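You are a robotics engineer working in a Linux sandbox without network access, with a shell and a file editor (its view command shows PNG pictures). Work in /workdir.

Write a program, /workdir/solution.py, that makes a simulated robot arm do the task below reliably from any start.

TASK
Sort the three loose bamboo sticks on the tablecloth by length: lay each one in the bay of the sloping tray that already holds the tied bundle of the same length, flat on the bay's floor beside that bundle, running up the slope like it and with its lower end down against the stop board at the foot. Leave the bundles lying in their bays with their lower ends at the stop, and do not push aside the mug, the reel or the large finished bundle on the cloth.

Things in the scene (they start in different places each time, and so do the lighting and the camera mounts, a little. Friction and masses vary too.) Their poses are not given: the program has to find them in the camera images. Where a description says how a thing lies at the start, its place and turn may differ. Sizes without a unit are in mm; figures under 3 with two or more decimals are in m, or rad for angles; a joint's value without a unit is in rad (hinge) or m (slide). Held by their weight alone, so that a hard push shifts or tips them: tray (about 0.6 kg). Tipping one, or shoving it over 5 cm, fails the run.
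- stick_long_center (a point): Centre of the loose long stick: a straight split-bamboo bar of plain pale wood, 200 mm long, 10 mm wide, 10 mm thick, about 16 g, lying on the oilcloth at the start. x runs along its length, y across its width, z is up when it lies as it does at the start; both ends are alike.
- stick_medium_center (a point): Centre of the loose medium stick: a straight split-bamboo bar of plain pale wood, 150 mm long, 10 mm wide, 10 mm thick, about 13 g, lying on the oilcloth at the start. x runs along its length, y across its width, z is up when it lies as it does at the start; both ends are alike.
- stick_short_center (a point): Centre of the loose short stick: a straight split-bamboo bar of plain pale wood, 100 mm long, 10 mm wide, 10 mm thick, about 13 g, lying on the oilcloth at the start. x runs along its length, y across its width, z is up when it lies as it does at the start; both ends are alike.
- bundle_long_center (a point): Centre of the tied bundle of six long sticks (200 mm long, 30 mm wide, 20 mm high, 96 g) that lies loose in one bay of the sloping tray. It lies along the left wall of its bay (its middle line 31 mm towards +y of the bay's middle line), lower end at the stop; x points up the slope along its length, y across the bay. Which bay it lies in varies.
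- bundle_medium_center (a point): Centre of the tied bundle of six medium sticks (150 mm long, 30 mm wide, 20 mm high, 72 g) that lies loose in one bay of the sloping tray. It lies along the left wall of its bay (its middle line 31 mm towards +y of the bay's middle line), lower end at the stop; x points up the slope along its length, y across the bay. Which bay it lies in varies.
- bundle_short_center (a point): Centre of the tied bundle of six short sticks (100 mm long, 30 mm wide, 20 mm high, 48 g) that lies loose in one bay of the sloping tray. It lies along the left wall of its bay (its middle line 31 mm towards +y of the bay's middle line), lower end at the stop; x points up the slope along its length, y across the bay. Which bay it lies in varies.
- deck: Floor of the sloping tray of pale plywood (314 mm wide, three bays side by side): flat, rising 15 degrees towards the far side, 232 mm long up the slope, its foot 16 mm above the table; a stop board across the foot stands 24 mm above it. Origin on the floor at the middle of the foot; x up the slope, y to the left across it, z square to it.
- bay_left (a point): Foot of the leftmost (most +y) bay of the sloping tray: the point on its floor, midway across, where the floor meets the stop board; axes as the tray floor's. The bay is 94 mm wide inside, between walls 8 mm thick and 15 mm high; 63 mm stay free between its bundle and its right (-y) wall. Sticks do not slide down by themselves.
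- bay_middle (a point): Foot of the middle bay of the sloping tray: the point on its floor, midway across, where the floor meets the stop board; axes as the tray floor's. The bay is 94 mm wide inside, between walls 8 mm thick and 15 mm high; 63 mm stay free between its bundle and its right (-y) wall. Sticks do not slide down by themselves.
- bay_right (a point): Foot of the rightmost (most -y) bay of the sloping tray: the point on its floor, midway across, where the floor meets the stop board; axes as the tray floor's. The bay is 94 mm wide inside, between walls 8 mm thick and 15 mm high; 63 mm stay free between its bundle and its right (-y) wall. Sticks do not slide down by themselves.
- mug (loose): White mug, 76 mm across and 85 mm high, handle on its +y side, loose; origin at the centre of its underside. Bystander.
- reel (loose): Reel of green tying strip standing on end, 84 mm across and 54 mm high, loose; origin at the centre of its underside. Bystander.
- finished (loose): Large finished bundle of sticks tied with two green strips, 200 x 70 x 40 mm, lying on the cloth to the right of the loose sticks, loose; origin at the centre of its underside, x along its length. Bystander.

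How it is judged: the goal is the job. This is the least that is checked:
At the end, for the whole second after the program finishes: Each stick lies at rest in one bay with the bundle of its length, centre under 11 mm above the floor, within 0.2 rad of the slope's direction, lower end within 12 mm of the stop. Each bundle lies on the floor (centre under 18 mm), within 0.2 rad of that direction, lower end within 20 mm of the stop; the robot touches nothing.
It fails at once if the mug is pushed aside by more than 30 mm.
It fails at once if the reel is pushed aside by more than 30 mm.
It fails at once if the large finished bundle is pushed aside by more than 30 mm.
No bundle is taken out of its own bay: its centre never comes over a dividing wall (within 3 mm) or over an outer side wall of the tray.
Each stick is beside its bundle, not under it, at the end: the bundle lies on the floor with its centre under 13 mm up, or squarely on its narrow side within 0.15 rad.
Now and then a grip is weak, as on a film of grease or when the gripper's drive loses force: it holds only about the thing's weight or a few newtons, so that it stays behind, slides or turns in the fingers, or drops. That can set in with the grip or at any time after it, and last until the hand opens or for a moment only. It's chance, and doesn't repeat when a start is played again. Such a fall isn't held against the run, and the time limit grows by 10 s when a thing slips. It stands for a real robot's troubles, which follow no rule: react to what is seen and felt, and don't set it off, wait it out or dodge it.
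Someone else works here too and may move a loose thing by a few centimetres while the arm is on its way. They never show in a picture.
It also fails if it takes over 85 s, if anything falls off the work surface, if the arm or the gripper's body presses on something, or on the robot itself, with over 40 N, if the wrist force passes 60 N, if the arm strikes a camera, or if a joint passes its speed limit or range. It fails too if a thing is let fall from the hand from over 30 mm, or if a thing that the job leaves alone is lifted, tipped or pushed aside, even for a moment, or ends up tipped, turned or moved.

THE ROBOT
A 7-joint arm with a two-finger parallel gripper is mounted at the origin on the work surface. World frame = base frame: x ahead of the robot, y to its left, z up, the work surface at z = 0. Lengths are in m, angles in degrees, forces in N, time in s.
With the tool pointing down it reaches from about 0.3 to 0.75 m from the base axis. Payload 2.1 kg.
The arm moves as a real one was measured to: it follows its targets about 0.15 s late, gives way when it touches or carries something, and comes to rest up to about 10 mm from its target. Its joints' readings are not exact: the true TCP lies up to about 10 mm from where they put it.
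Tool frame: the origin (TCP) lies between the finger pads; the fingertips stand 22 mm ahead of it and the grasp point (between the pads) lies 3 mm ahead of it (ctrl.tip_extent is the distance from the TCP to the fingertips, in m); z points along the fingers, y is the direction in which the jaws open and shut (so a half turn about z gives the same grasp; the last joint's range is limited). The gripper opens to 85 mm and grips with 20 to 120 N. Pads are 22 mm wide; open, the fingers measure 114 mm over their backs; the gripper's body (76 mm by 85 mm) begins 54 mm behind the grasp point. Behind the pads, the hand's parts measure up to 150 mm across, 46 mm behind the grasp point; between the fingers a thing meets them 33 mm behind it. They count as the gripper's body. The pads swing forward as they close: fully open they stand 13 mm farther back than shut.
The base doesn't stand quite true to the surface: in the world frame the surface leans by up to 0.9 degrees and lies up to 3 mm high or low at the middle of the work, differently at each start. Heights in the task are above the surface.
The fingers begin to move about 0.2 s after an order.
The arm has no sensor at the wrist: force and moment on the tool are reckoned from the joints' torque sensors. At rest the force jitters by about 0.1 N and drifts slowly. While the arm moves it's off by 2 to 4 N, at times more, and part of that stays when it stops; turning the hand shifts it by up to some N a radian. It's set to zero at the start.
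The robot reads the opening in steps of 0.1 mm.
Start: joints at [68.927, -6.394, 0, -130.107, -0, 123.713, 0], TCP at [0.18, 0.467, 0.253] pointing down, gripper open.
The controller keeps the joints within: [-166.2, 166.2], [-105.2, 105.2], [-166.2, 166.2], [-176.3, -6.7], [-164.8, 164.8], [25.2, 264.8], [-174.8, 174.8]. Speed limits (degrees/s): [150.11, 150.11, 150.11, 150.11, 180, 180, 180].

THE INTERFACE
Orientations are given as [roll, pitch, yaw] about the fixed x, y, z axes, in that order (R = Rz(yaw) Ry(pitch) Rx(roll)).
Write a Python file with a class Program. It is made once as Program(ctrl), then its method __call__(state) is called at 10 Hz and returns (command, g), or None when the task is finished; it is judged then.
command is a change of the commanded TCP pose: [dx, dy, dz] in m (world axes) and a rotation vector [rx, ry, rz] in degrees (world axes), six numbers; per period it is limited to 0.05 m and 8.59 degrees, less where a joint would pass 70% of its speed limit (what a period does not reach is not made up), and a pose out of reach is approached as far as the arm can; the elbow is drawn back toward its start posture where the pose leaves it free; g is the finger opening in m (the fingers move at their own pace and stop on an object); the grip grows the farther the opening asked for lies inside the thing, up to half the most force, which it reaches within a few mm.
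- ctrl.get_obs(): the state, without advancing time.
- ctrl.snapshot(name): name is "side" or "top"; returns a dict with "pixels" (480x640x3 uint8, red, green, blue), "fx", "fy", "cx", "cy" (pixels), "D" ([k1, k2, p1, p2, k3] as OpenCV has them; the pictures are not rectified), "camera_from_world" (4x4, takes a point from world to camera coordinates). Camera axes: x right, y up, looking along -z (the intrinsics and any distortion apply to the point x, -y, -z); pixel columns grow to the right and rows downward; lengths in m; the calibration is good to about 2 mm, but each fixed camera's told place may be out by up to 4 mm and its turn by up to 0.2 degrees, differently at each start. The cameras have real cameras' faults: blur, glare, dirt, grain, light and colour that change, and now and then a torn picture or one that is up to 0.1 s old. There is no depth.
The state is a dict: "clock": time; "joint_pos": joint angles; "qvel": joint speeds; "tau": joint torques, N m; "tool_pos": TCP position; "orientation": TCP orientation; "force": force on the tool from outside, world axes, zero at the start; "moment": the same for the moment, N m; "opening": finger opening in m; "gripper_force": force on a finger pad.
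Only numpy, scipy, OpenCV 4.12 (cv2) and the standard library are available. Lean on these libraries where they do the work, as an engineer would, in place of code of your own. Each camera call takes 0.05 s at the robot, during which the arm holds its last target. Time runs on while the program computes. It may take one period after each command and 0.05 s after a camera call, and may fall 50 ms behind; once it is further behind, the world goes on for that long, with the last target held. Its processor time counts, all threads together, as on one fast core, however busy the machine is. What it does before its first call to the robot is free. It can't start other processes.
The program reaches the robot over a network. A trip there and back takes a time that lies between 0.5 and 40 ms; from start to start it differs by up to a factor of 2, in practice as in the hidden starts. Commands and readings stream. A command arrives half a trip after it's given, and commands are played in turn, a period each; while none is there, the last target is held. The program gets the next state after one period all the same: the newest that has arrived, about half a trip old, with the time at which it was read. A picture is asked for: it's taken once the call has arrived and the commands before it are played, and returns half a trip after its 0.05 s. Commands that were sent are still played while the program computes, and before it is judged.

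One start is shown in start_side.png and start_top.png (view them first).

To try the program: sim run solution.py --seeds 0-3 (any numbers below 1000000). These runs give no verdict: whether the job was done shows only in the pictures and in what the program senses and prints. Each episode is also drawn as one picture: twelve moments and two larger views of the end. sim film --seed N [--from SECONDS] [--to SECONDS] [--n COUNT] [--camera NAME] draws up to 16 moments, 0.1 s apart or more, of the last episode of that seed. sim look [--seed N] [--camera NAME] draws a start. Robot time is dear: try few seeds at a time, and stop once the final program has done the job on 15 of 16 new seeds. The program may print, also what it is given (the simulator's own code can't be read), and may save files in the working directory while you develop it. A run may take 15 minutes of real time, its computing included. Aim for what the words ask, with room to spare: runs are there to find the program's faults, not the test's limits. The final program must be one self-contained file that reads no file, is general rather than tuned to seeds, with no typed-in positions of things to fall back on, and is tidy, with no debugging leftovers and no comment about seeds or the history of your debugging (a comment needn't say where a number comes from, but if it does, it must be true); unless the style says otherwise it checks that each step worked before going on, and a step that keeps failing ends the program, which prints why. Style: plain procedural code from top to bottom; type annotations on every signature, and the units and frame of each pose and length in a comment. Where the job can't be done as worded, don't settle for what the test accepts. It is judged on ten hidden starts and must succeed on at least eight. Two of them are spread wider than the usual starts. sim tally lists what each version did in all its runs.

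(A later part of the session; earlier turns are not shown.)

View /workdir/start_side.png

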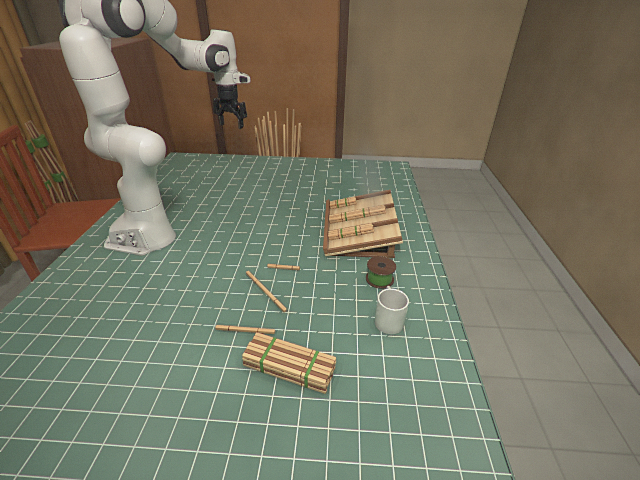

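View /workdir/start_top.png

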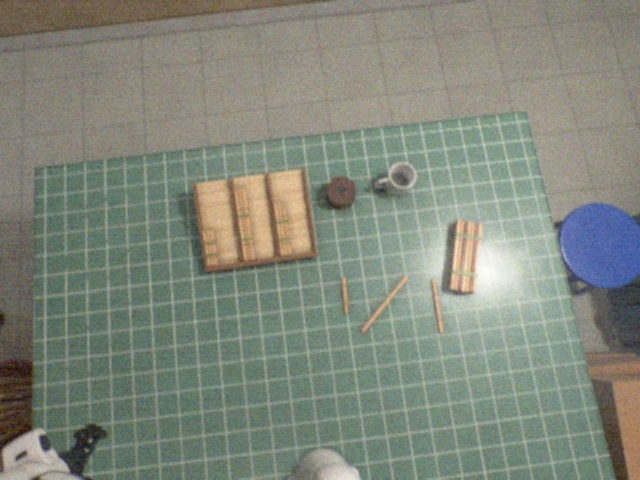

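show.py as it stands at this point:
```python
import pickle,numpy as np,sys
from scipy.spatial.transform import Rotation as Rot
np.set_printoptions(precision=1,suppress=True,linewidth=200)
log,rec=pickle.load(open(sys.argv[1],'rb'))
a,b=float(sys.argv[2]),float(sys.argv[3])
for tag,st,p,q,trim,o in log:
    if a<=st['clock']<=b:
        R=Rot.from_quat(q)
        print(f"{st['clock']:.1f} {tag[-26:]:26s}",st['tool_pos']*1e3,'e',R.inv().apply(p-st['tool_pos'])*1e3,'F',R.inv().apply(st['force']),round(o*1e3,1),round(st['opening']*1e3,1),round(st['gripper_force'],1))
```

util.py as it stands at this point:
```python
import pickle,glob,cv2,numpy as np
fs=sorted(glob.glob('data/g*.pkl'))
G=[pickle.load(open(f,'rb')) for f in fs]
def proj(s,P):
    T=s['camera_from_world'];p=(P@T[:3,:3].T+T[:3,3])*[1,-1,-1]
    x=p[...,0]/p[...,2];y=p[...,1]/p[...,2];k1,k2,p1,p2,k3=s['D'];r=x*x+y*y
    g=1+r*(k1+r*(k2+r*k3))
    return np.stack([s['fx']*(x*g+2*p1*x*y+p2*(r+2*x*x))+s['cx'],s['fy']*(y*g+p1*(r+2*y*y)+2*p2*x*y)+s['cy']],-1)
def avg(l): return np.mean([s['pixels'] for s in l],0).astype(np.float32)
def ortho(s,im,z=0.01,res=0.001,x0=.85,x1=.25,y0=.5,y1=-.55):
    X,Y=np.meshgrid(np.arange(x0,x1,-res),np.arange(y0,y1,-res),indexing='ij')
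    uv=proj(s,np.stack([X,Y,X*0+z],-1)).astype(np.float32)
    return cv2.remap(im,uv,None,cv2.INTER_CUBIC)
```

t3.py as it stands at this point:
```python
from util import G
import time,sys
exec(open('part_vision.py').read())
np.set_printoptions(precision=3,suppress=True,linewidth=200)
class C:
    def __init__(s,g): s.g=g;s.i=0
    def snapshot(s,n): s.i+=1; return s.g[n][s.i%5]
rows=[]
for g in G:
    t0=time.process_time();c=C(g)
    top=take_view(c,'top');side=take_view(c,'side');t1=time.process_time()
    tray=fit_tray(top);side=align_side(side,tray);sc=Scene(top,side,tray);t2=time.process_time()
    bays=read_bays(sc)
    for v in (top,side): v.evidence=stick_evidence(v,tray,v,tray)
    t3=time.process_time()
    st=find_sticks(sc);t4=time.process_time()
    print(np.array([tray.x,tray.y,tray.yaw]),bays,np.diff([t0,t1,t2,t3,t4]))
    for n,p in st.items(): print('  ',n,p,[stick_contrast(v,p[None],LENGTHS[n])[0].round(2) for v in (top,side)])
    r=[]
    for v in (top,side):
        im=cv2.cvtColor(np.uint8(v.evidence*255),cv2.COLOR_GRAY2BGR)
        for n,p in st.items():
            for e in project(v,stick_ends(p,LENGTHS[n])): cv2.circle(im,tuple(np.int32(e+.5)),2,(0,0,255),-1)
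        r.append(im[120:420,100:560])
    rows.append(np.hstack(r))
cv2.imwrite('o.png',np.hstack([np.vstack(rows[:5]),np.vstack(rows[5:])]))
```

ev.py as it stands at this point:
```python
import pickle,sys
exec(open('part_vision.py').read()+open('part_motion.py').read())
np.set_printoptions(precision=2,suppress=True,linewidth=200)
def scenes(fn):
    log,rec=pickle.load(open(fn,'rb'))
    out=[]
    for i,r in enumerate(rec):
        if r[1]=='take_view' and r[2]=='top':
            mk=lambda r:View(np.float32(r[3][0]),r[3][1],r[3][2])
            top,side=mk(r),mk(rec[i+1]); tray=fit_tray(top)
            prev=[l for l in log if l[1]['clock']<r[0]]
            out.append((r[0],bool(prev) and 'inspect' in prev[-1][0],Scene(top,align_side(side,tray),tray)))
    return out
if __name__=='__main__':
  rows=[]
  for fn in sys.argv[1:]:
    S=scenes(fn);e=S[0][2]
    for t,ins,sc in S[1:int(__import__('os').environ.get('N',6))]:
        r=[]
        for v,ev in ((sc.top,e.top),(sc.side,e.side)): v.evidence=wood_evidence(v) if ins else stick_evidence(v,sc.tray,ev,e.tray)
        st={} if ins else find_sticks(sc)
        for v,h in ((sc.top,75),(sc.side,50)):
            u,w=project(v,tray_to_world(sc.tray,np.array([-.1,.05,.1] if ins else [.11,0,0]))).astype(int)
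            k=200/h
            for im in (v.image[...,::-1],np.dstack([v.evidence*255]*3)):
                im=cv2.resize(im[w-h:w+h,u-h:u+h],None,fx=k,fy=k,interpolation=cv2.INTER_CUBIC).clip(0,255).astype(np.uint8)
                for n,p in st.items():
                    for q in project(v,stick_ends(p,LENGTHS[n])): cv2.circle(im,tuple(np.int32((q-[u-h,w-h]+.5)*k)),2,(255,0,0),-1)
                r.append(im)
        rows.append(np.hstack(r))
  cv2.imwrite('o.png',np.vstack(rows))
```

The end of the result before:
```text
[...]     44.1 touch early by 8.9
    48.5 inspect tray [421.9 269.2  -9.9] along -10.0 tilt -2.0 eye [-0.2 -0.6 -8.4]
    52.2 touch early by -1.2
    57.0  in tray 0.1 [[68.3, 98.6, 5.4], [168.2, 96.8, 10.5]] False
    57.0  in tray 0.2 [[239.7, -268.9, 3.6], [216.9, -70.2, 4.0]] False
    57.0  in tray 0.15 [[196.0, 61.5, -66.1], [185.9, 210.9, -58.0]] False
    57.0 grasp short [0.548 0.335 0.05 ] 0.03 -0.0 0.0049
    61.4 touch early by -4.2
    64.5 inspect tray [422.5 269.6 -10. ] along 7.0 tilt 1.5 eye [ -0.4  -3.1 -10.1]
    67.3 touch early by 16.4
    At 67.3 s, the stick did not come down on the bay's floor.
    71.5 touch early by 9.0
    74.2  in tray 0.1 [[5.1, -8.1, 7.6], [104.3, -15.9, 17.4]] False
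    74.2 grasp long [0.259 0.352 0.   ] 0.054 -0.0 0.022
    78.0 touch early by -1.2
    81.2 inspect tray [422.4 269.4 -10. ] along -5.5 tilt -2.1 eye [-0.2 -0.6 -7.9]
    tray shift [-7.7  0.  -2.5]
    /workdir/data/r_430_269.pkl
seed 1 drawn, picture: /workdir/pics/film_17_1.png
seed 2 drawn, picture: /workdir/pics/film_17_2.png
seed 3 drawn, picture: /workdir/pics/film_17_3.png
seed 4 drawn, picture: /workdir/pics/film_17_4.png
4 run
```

```bash
cd /workdir; python3 show.py data/r_430_269.pkl 11.5 17.5; python3 show.py data/r_503_179.pkl 22 26.5; N=7 python3 ev.py data/r_430_269.pkl
```

View /workdir/o.png

```text
11.6 place/settle/hold          [480.3 140.9 125.3] e [ 2.2 -3.8 -0.7] F [ 0.2 -3.9  2.3] 0.0 7.9 60.9
11.7 place/settle/hold          [481.1 142.3 125.8] e [ 1.5 -2.3 -0.4] F [ 0.9 -5.2  2.3] 0.0 7.9 60.9
11.8 place/lower                [482.  143.7 126.6] e [ 0.6 -0.8  4.2] F [ 1.5 -4.6  1.9] 0.0 7.9 60.9
11.9 place/lower                [482.6 144.8 127.1] e [ 0.   0.3 12.5] F [ 1.3 -3.7  1.5] 0.0 7.9 60.9
12.0 place/lower                [482.3 145.4 126.7] e [ 0.4  0.9 24.2] F [ 1.2 -4.8  1.4] 0.0 7.9 60.9
12.1 place/lower                [481.4 144.5 124.9] e [ 1.7 -0.1 31.2] F [ 2.1 -4.6  0.8] 0.0 7.9 60.9
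12.2 place/lower                [481.4 142.7 119.5] e [ 3.1 -1.9 31.8] F [ 0.6 -5.8  0.9] 0.0 7.9 60.9
12.3 place/lower                [482.1 141.1 110. ] e [ 5.  -3.4 26.5] F [ 1.4 -3.4  0.7] 0.0 7.9 60.9
12.4 place/lower                [483.5 140.5 100.5] e [ 6.4 -3.8 19.9] F [ 0.4 -5.5 -0.6] 0.0 7.9 60.9
12.5 place/lower                [486.6 141.2  94.5] e [ 5.3 -2.7 15.3] F [ 0.6 -3.9  1.7] 0.0 7.9 60.9
12.6 place/lower                [490.4 142.1  91.7] e [ 2.7 -1.3 13.5] F [-1.2 -4.3  0.7] 0.0 7.9 60.9
12.7 place/lower                [493.4 142.5  90.4] e [ 0.2 -0.5 13.5] F [ 0.1 -4.5 -0.3] 0.0 7.9 60.9
12.8 place/lower                [495.4 142.4  89.4] e [-1.4 -0.3 14. ] F [ 0.9 -3.  -0.5] 0.0 7.9 60.9
12.9 place/lower                [496.3 142.   88. ] e [-1.9 -0.6 14.3] F [-0.3 -4.2  0.6] 0.0 7.9 60.9
13.0 place/lower                [496.7 141.6  86. ] e [-1.7 -1.  14.3] F [ 0.3 -3.8 -0.5] 0.0 7.9 60.9
13.1 place/lower                [496.8 141.7  83.9] e [-1.2 -0.9 14.2] F [ 0.3 -4.9 -0.2] 0.0 7.9 60.9
13.2 place/lower                [496.9 142.1  81.7] e [-0.6 -0.5 14.2] F [ 0.8 -4.9 -1. ] 0.0 7.9 60.9
13.3 place/lower                [497.1 142.4  79.7] e [-0.2 -0.1 14.2] F [ 1.6 -5.  -1.1] 0.0 7.9 60.9
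13.4 place/lower                [497.5 142.5  77.8] e [ 0.   0.1 14.2] F [ 1.7 -5.3 -1.4] 0.0 7.9 60.9
13.5 place/lower                [498.1 142.5  75.9] e [ 0.   0.1 14.3] F [ 1.  -5.1  0.1] 0.0 7.9 60.9
13.6 place/lower                [498.7 142.4  74.1] e [ 0.   0.1 14.3] F [ 1.2 -4.9  0.3] 0.0 7.9 60.9
13.7 place/lower                [499.3 142.3  72.2] e [-0.   0.  14.3] F [ 0.7 -6.  -0.3] 0.0 7.9 60.9
13.8 place/lower                [499.9 142.2  70.3] e [-0.  -0.  14.3] F [ 0.6 -4.8  0.6] 0.0 7.9 60.9
13.9 place/lower                [500.4 142.1  68.6] e [-0.1  0.1 14.6] F [ 0.3 -4.6 -3.1] 0.0 7.9 61.4
14.0 place/lower                [500.7 142.2  68.4] e [-0.3  0.1 16.3] F [ 0.7 -4.5 -3.8] 0.0 7.9 61.4
14.1 place/slide_to_stop/hold   [500.8 142.2  68.2] e [-0.3  0.2 -1. ] F [ 1.2 -3.7 -7.2] 9.8 7.9 62.7
14.2 place/slide_to_stop/hold   [501.3 142.2  68.3] e [-0.8  0.2 -1.1] F [ 0.9 -3.9 -6.6] 9.8 7.9 62.4
14.3 place/slide_to_stop/hold   [501.6 142.5  68.5] e [-1.   0.5 -1. ] F [ 0.3 -4.4 -4. ] 9.8 7.9 61.5
14.4 place/slide_to_stop/hold   [501.7 142.9  68.7] e [-1.2  0.9 -0.8] F [ 1.  -4.7 -0. ] 9.8 9.8 5.5
14.5 place/slide_to_stop/hold   [501.8 142.8  68.7] e [-1.2  0.9 -0.8] F [ 0.7 -5.   0.2] 9.8 9.8 5.4
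14.6 place/slide_to_stop        [501.8 142.8  68.7] e [-3.1  0.9 -0.8] F [ 0.7 -5.   0. ] 10.0 9.8 5.4
14.7 place/slide_to_stop        [501.8 142.8  68.8] e [-4.9  0.9 -0.9] F [ 0.8 -5.2 -0. ] 10.0 9.8 5.4
14.8 place/slide_to_stop        [501.8 142.8  68.8] e [-6.8  0.9 -0.9] F [ 1.  -4.7  0.1] 10.0 9.8 5.4
14.9 place/slide_to_stop        [501.4 142.8  68.6] e [-8.1  0.8 -1. ] F [ 1.2 -4.9  0.7] 10.0 9.9 0.3
15.0 place/slide_to_stop        [500.  142.6  67.7] e [-8.3  0.5 -1.5] F [ 3.1 -3.4  1.3] 10.0 9.9 0.7
15.1 place/slide_to_stop        [499.6 142.6  67.6] e [-9.7  0.4 -1.6] F [ 3.  -3.   0.2] 10.0 9.9 0.8
15.2 place/slide_to_stop        [499.2 142.7  67.5] e [-11.1   0.5  -1.7] F [ 3.6 -2.9 -0.2] 10.0 9.9 1.4
15.3 place/slide_to_stop        [498.8 142.8  67.3] e [-12.4   0.5  -1.8] F [ 4.3 -2.7 -0. ] 10.0 9.9 1.8
15.4 place/slide_to_stop        [498.4 142.9  67.2] e [-13.8   0.6  -1.9] F [ 5.  -2.7 -2. ] 10.0 10.0 2.2
15.5 place/slide_to_stop        [498.  143.   67.1] e [-15.2   0.6  -1.9] F [ 5.1 -3.1 -2.4] 10.0 10.0 2.5
15.6 place/slide_to_stop        [497.3 143.2  67.1] e [-16.3   0.7  -1.8] F [ 5.6 -2.9 -2.7] 10.0 10.0 2.7
15.7 place/slide_to_stop        [495.9 143.7  67.1] e [-16.7   1.   -1.4] F [ 5.4 -3.2 -3.3] 10.0 10.0 2.6
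15.8 place/slide_to_stop        [494.1 144.2  67. ] e [-16.7   1.2  -0.9] F [ 5.  -3.9 -4.2] 10.0 10.0 2.6
15.9 place/slide_to_stop        [492.3 144.6  67. ] e [-16.7   1.4  -0.5] F [ 5.1 -3.2 -4.6] 10.0 10.0 2.7
16.0 place/slide_to_stop        [490.6 144.8  67. ] e [-16.9   1.4  -0.1] F [ 4.2 -4.7 -3. ] 10.0 10.0 2.9
16.1 place/slide_to_stop        [489.1 145.   67. ] e [-17.2   1.4   0.3] F [ 4.9 -4.1 -3.9] 10.0 10.0 3.1
16.2 place/slide_to_stop        [487.7 145.2  66.9] e [-17.7   1.4   0.6] F [ 3.6 -4.1 -3.7] 10.0 10.0 3.4
16.3 place/slide_to_stop        [486.3 145.3  66.9] e [-18.2   1.3   0.9] F [ 3.9 -3.2 -3.5] 10.0 10.0 3.8
16.4 place/release/hold         [485.1 145.4  66.9] e [-0.1  1.3  1.8] F [ 4.3 -2.6 -4.5] 24.0 10.0 4.1
16.5 place/release/hold         [484.  145.5  66.9] e [1.  1.2 2.2] F [ 5.4 -4.  -6.1] 24.0 10.0 4.3
16.6 place/release/hold         [483.9 145.5  66.9] e [1.1 1.2 2.3] F [ 4.7 -5.3 -4.9] 24.0 10.0 4.0
16.7 place/release/hold         [483.5 146.1  66.8] e [1.6 1.7 2.3] F [ 3.2 -5.2 -4.1] 24.0 22.9 2.0
16.8 withdraw/rise              [483.3 145.9  66.6] e [ 1.8  1.5 -0.8] F [ 3.2 -6.2 -5.4] 24.0 24.0 2.8
16.9 withdraw/rise              [483.4 145.9  66.7] e [ 1.7  1.5 -5.8] F [ 2.2 -5.9 -5.3] 24.0 24.0 2.9
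17.0 withdraw/rise              [483.5 145.9  66.7] e [  1.6   1.5 -12.8] F [ 1.2 -5.7 -5. ] 24.0 24.0 2.6
17.1 withdraw/rise              [483.5 145.8  67. ] e [  1.4   1.5 -21.5] F [ 1.1 -5.1 -0.9] 24.0 24.0 0.4
17.2 withdraw/rise/move         [482.7 145.4  67.9] e [  1.9   0.9 -23. ] F [-0.5 -3.2  0.4] 24.0 24.0 0.0
17.3 withdraw/rise/move         [482.3 144.6  72.4] e [  0.9   0.1 -26. ] F [ 0.2 -4.2  2.6] 24.0 24.0 0.0
17.4 withdraw/rise/move         [481.9 143.8  79.6] e [ -1.   -0.8 -31.5] F [ 1.6 -5.5  1. ] 24.0 24.0 0.0
17.5 withdraw/rise/move         [480.5 143.9  86.4] e [ -1.6  -0.9 -39.4] F [ 2.  -4.5  2.5] 24.0 24.0 0.0
22.1 pick/settle/hold           [ 540.7 -231.4  150.3] e [ 5.8 14.3  5.3] F [ 1.7  1.3 -0.1] 54.0 54.0 0.0
22.2 pick/settle/hold           [ 542.4 -230.6  148.7] e [ 4.4 13.   3.7] F [ 1.1 -0.3 -0. ] 54.0 54.0 0.0
22.3 pick/settle/hold           [ 543.5 -231.2  146.9] e [ 4.6 11.8  1.9] F [ 0.4  0.9 -1.2] 54.0 54.0 0.0
22.4 pick/settle/hold           [ 544.7 -231.8  145.6] e [ 4.7 10.4  0.6] F [ 1.  -0.  -1.2] 54.0 54.0 0.0
22.5 pick/settle/hold           [ 546.2 -231.9  144.9] e [ 4.3  8.9 -0.1] F [ 1.1  0.1 -0.5] 54.0 54.0 0.0
22.6 pick/settle/hold           [ 547.9 -231.6  144.7] e [ 3.4  7.5 -0.3] F [ 1.6 -1.1 -1.3] 54.0 54.0 0.0
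22.7 pick/lower                 [ 549.6 -231.1  144.8] e [2.4 6.1 3.8] F [ 1.6 -1.5 -0.8] 54.0 54.0 0.0
22.9 pick/lower                 [ 552.1 -230.8  144.9] e [ 1.2  3.8 11.9] F [ 2.1  0.3 -1.3] 54.0 54.0 0.0
23.0 pick/lower                 [ 552.5 -230.7  143.5] e [ 1.   3.5 22.5] F [ 2.1 -1.5 -2.4] 54.0 54.0 0.0
23.1 pick/lower                 [ 553.2 -230.5  138.7] e [ 0.5  2.9 31.7] F [ 0.9 -0.1 -1.6] 54.0 54.0 0.0
23.2 pick/lower                 [ 554.1 -230.5  129. ] e [ 0.2  2.1 36. ] F [ 1.3  0.8 -0.9] 54.0 54.0 0.0
23.3 pick/lower                 [ 554.9 -230.8  115. ] e [ 0.2  1.2 36. ] F [ 0.6 -0.3 -1.1] 54.0 54.0 0.0
23.4 pick/lower                 [ 555.5 -231.2   99.1] e [ 0.3  0.6 34.1] F [ 2.7  1.5 -0.2] 54.0 54.0 0.0
23.5 pick/lower                 [ 555.9 -231.4   83.7] e [ 0.4  0.1 30.3] F [2.4 0.8 0.3] 54.0 54.0 0.0
23.6 pick/lower                 [ 556.2 -231.5   69.7] e [ 0.4 -0.2 24.4] F [ 1.2  0.8 -1.2] 54.0 54.0 0.0
23.7 pick/lower                 [ 556.3 -231.5   57.1] e [ 0.4 -0.3 17.5] F [ 0.8 -0.5  0.2] 54.0 54.0 0.0
23.8 pick/lower                 [ 556.3 -231.5   46.9] e [ 0.4 -0.3 11.4] F [ 0.5  2.5 -1. ] 54.0 54.0 0.0
23.9 pick/lower                 [ 556.4 -231.4   40. ] e [ 0.3 -0.4  7.3] F [1.9 0.8 0.4] 54.0 54.0 0.0
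24.0 pick/lower                 [ 556.7 -231.3   36. ] e [ 0.  -0.6  5.2] F [ 1.3 -0.1  0.6] 54.0 54.0 0.0
24.1 pick/lower                 [ 557.  -231.1   33.7] e [-0.2 -0.8  4.9] F [ 0.3 -0.8  0.1] 54.0 54.0 0.0
24.2 pick/lower                 [ 557.1 -230.9   32.1] e [-0.5 -0.9  5.3] F [ 1.2 -0.6 -1.2] 54.0 54.0 0.0
24.3 pick/lower                 [ 557.1 -230.7   30.5] e [-0.7 -0.8  5.7] F [ 0.9 -0.6 -1.3] 54.0 54.0 0.0
24.4 pick/lower                 [ 557.  -230.5   28.7] e [-0.8 -0.6  5.9] F [ 1.  -1.5 -0.5] 54.0 54.0 0.0
24.5 pick/lower                 [ 556.8 -230.3   26.6] e [-0.9 -0.4  5.8] F [ 1.6  0.  -0.6] 54.0 54.0 0.0
24.6 pick/lower                 [ 556.6 -230.2   24.5] e [-1.  -0.1  5.7] F [ 1.5  1.3 -0.4] 54.0 54.0 0.0
24.7 pick/hold                  [ 556.6 -230.2   23.2] e [-1.  -0.1 -2.7] F [ 1.7 -2.2 -4.4] 0.0 54.0 1.2
24.8 pick/hold                  [ 556.7 -230.2   23.2] e [-1.  -0.2 -2.7] F [ 1.3 -2.9 -5.9] 0.0 54.0 2.6
24.9 pick/hold                  [ 557.6 -230.6   23.9] e [-1.  -1.3 -2. ] F [1.9 0.4 0.3] 0.0 54.0 0.0
25.0 pick/hold                  [ 560.  -231.5   25.6] e [-1.  -3.8 -0.3] F [ 1.1  0.9 -0. ] 0.0 40.7 0.1
25.1 pick/hold                  [ 559.8 -231.4   27.6] e [-0.9 -3.6  1.7] F [ 2.1  1.3 -1.2] 0.0 25.8 0.0
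25.2 pick/hold                  [ 560.1 -231.6   27.9] e [-0.9 -4.   2. ] F [ 2.3  0.  -0.7] 0.0 10.7 0.0
25.3 pick/hold                  [ 560.1 -231.7   28.1] e [-0.8 -4.   2.2] F [ 2.5 -0.2 -0.3] 0.0 7.9 61.2
25.4 pick/rise                  [ 560.1 -231.7   28.1] e [-0.8 -4.  -0.8] F [ 2.3  0.3 -2.2] 0.0 7.9 61.5
25.5 pick/rise                  [ 560.1 -231.8   28.1] e [-0.7 -3.9 -5.9] F [ 2.5  0.4 -2.7] 0.0 7.9 61.6
25.6 pick/rise                  [ 560.  -231.8   28.1] e [ -0.6  -3.9 -12.8] F [ 2.2  0.6 -1.5] 0.0 7.9 61.4
25.7 pick/rise                  [ 560.  -232.3   28.5] e [ -0.3  -4.1 -21.4] F [2.4 1.1 0.1] 0.0 7.9 61.2
25.8 pick/rise/move             [ 561.1 -233.3   31.3] e [  0.4  -5.5 -21.6] F [ 3.  -0.5  1.1] 0.0 7.9 61.2
25.9 pick/rise/move             [ 563.1 -234.5   38.1] e [  0.8  -7.8 -23.7] F [2.  1.5 1.1] 0.0 7.9 61.2
26.0 pick/rise/move             [ 563.  -234.4   46. ] e [  0.7  -7.7 -30.7] F [-0.6  1.8  1.2] 0.0 7.9 61.2
26.1 pick/rise/move             [ 561.5 -233.5   53. ] e [  0.4  -5.9 -44.4] F [ 0.  -2.   2.4] 0.0 7.9 61.2
26.2 pick/rise/move             [ 560.7 -232.7   63.1] e [ -0.   -4.9 -55.2] F [1.5 0.8 3.4] 0.0 7.9 61.2
26.3 pick/rise/move             [ 560.7 -232.2   79.7] e [ -0.6  -4.7 -53.4] F [1.9 1.  2.6] 0.0 7.9 61.2
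26.4 pick/rise/move             [ 560.5 -231.5  102.2] e [ -1.1  -4.3 -39.8] F [-0.6  1.   1.2] 0.0 7.9 61.2
```

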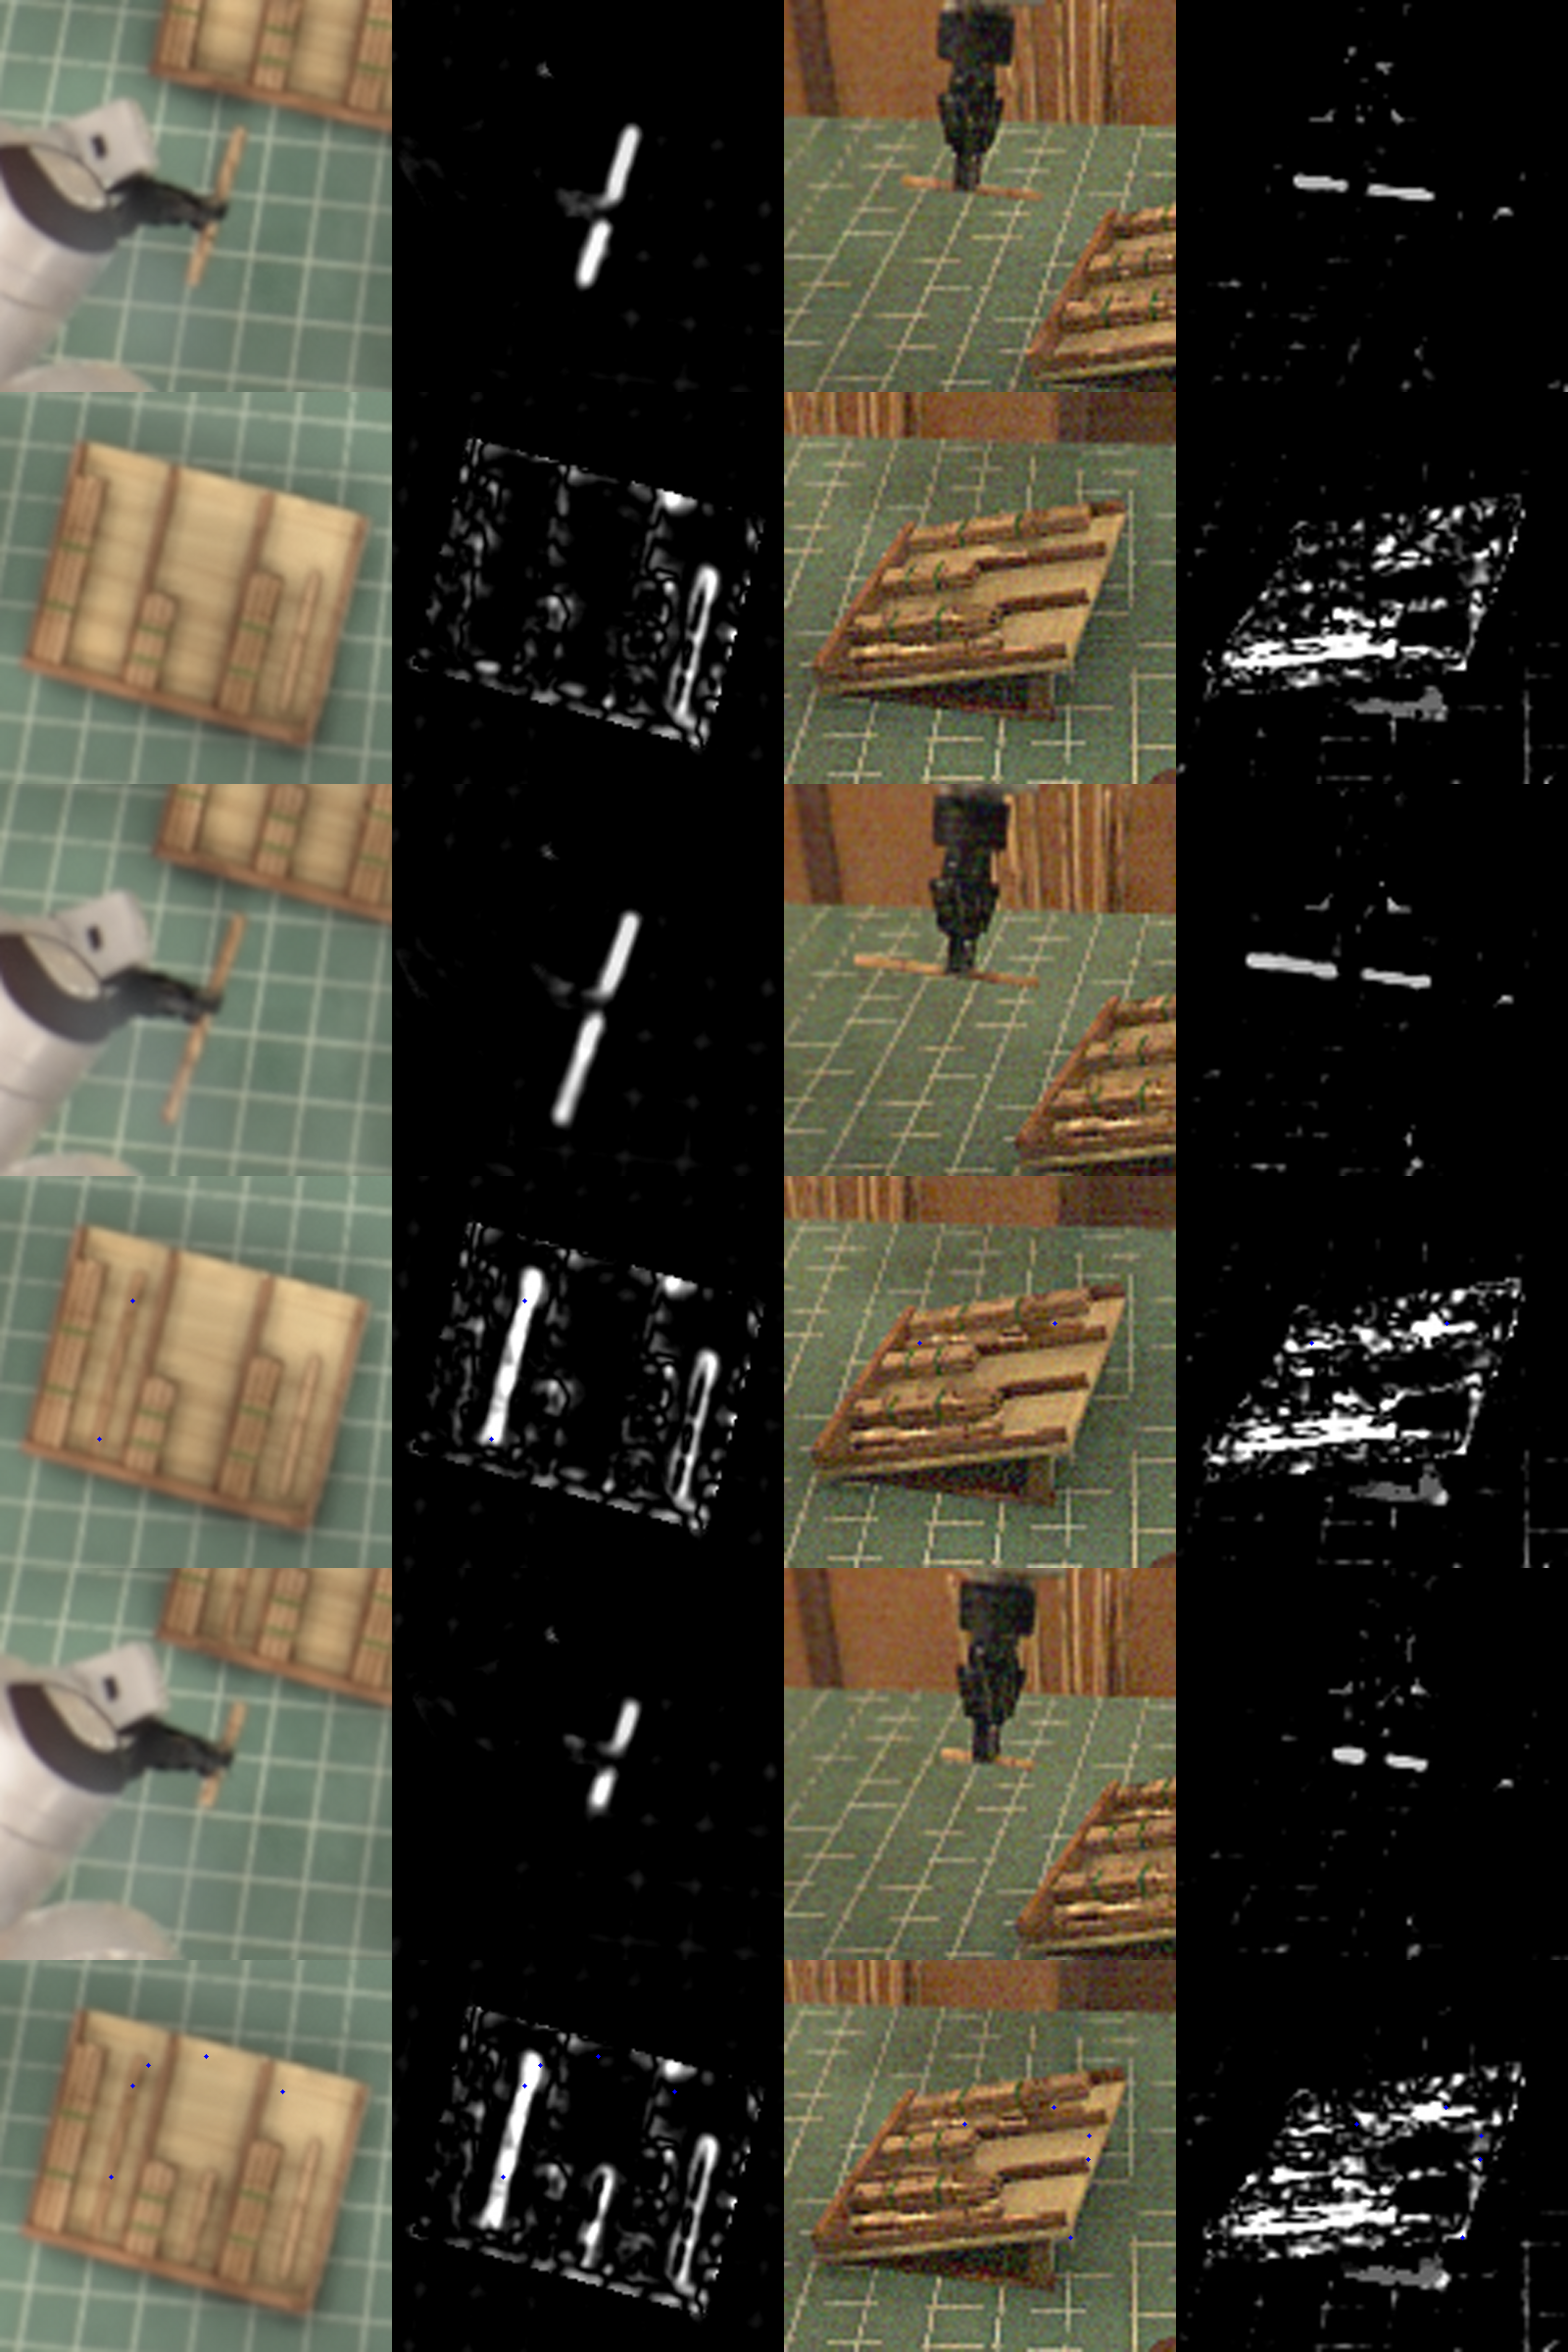

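```bash
cd /workdir; cat > t4.py <<'E'
from util import G
exec(open('part_vision.py').read()+open('part_motion.py').read())
class C:
    def __init__(s,g): s.g=g;s.i=0
    def snapshot(s,n): s.i+=1; return s.g[n][s.i%5]
rows=[]
for g in G:
    sc=take_scene(C(g));bays=read_bays(sc)
    for v in (sc.top,sc.side): v.evidence=stick_evidence(v,sc.tray,v,sc.tray)
    st=find_sticks(sc)
    xs,ys=np.arange(.88,.28,-.0015),np.arange(.3,-.62,-.0015)
    im=cv2.remap(sc.top.image,np.float32(project(sc.top,table_grid(xs,ys,0.005))),None,1)[...,::-1].astype(np.uint8).copy()
    px=lambda p:(int((.3-p[1])/.0015),int((.88-p[0])/.0015))
    for p in bystander_points(sc): cv2.circle(im,px(p),0 if p[2]<.04 else 1,(255,0,0) if p[2]<.04 else (0,160,0) if p[2]<.06 else (0,0,255),-1)
    for n in st:
        _,gr=choose_grasp(sc,bays,st,[n])
        cv2.line(im,px(gr.tips+gr.turn.apply([0,gr.opening/2,0])),px(gr.tips-gr.turn.apply([0,gr.opening/2,0])),(0,0,0),2)
        cv2.putText(im,'%.0f'%(gr.merit*1e3),px(gr.tips+[0,-.03,0]),0,.6,(0,0,0),2)
    rows.append(im)
rows+=[rows[0]*0]*2
cv2.imwrite('o.png',np.vstack([np.hstack(rows[i:i+3]) for i in (0,3,6,9)]))
E
python3 t4.py; python3 - <<'E'
import pickle,cv2,numpy as np
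log,rec=pickle.load(open('/workdir/data/r_438_270.pkl','rb'))
v=[r for r in rec if r[1]=='take_view' and 9<r[0]<10.2]
cv2.imwrite('/workdir/o2.png',np.hstack([r[3][0][...,::-1] for r in v]))
E
```

View /workdir/o.png

View /workdir/o2.png

```text
Traceback (most recent call last):
  File "/workdir/t4.py", line 8, in <module>
    sc=take_scene(C(g));bays=read_bays(sc)
  File "<string>", line 482, in take_scene
  File "<string>", line 305, in fit_tray
StepFailed: the tray's outline does not fit the picture
```

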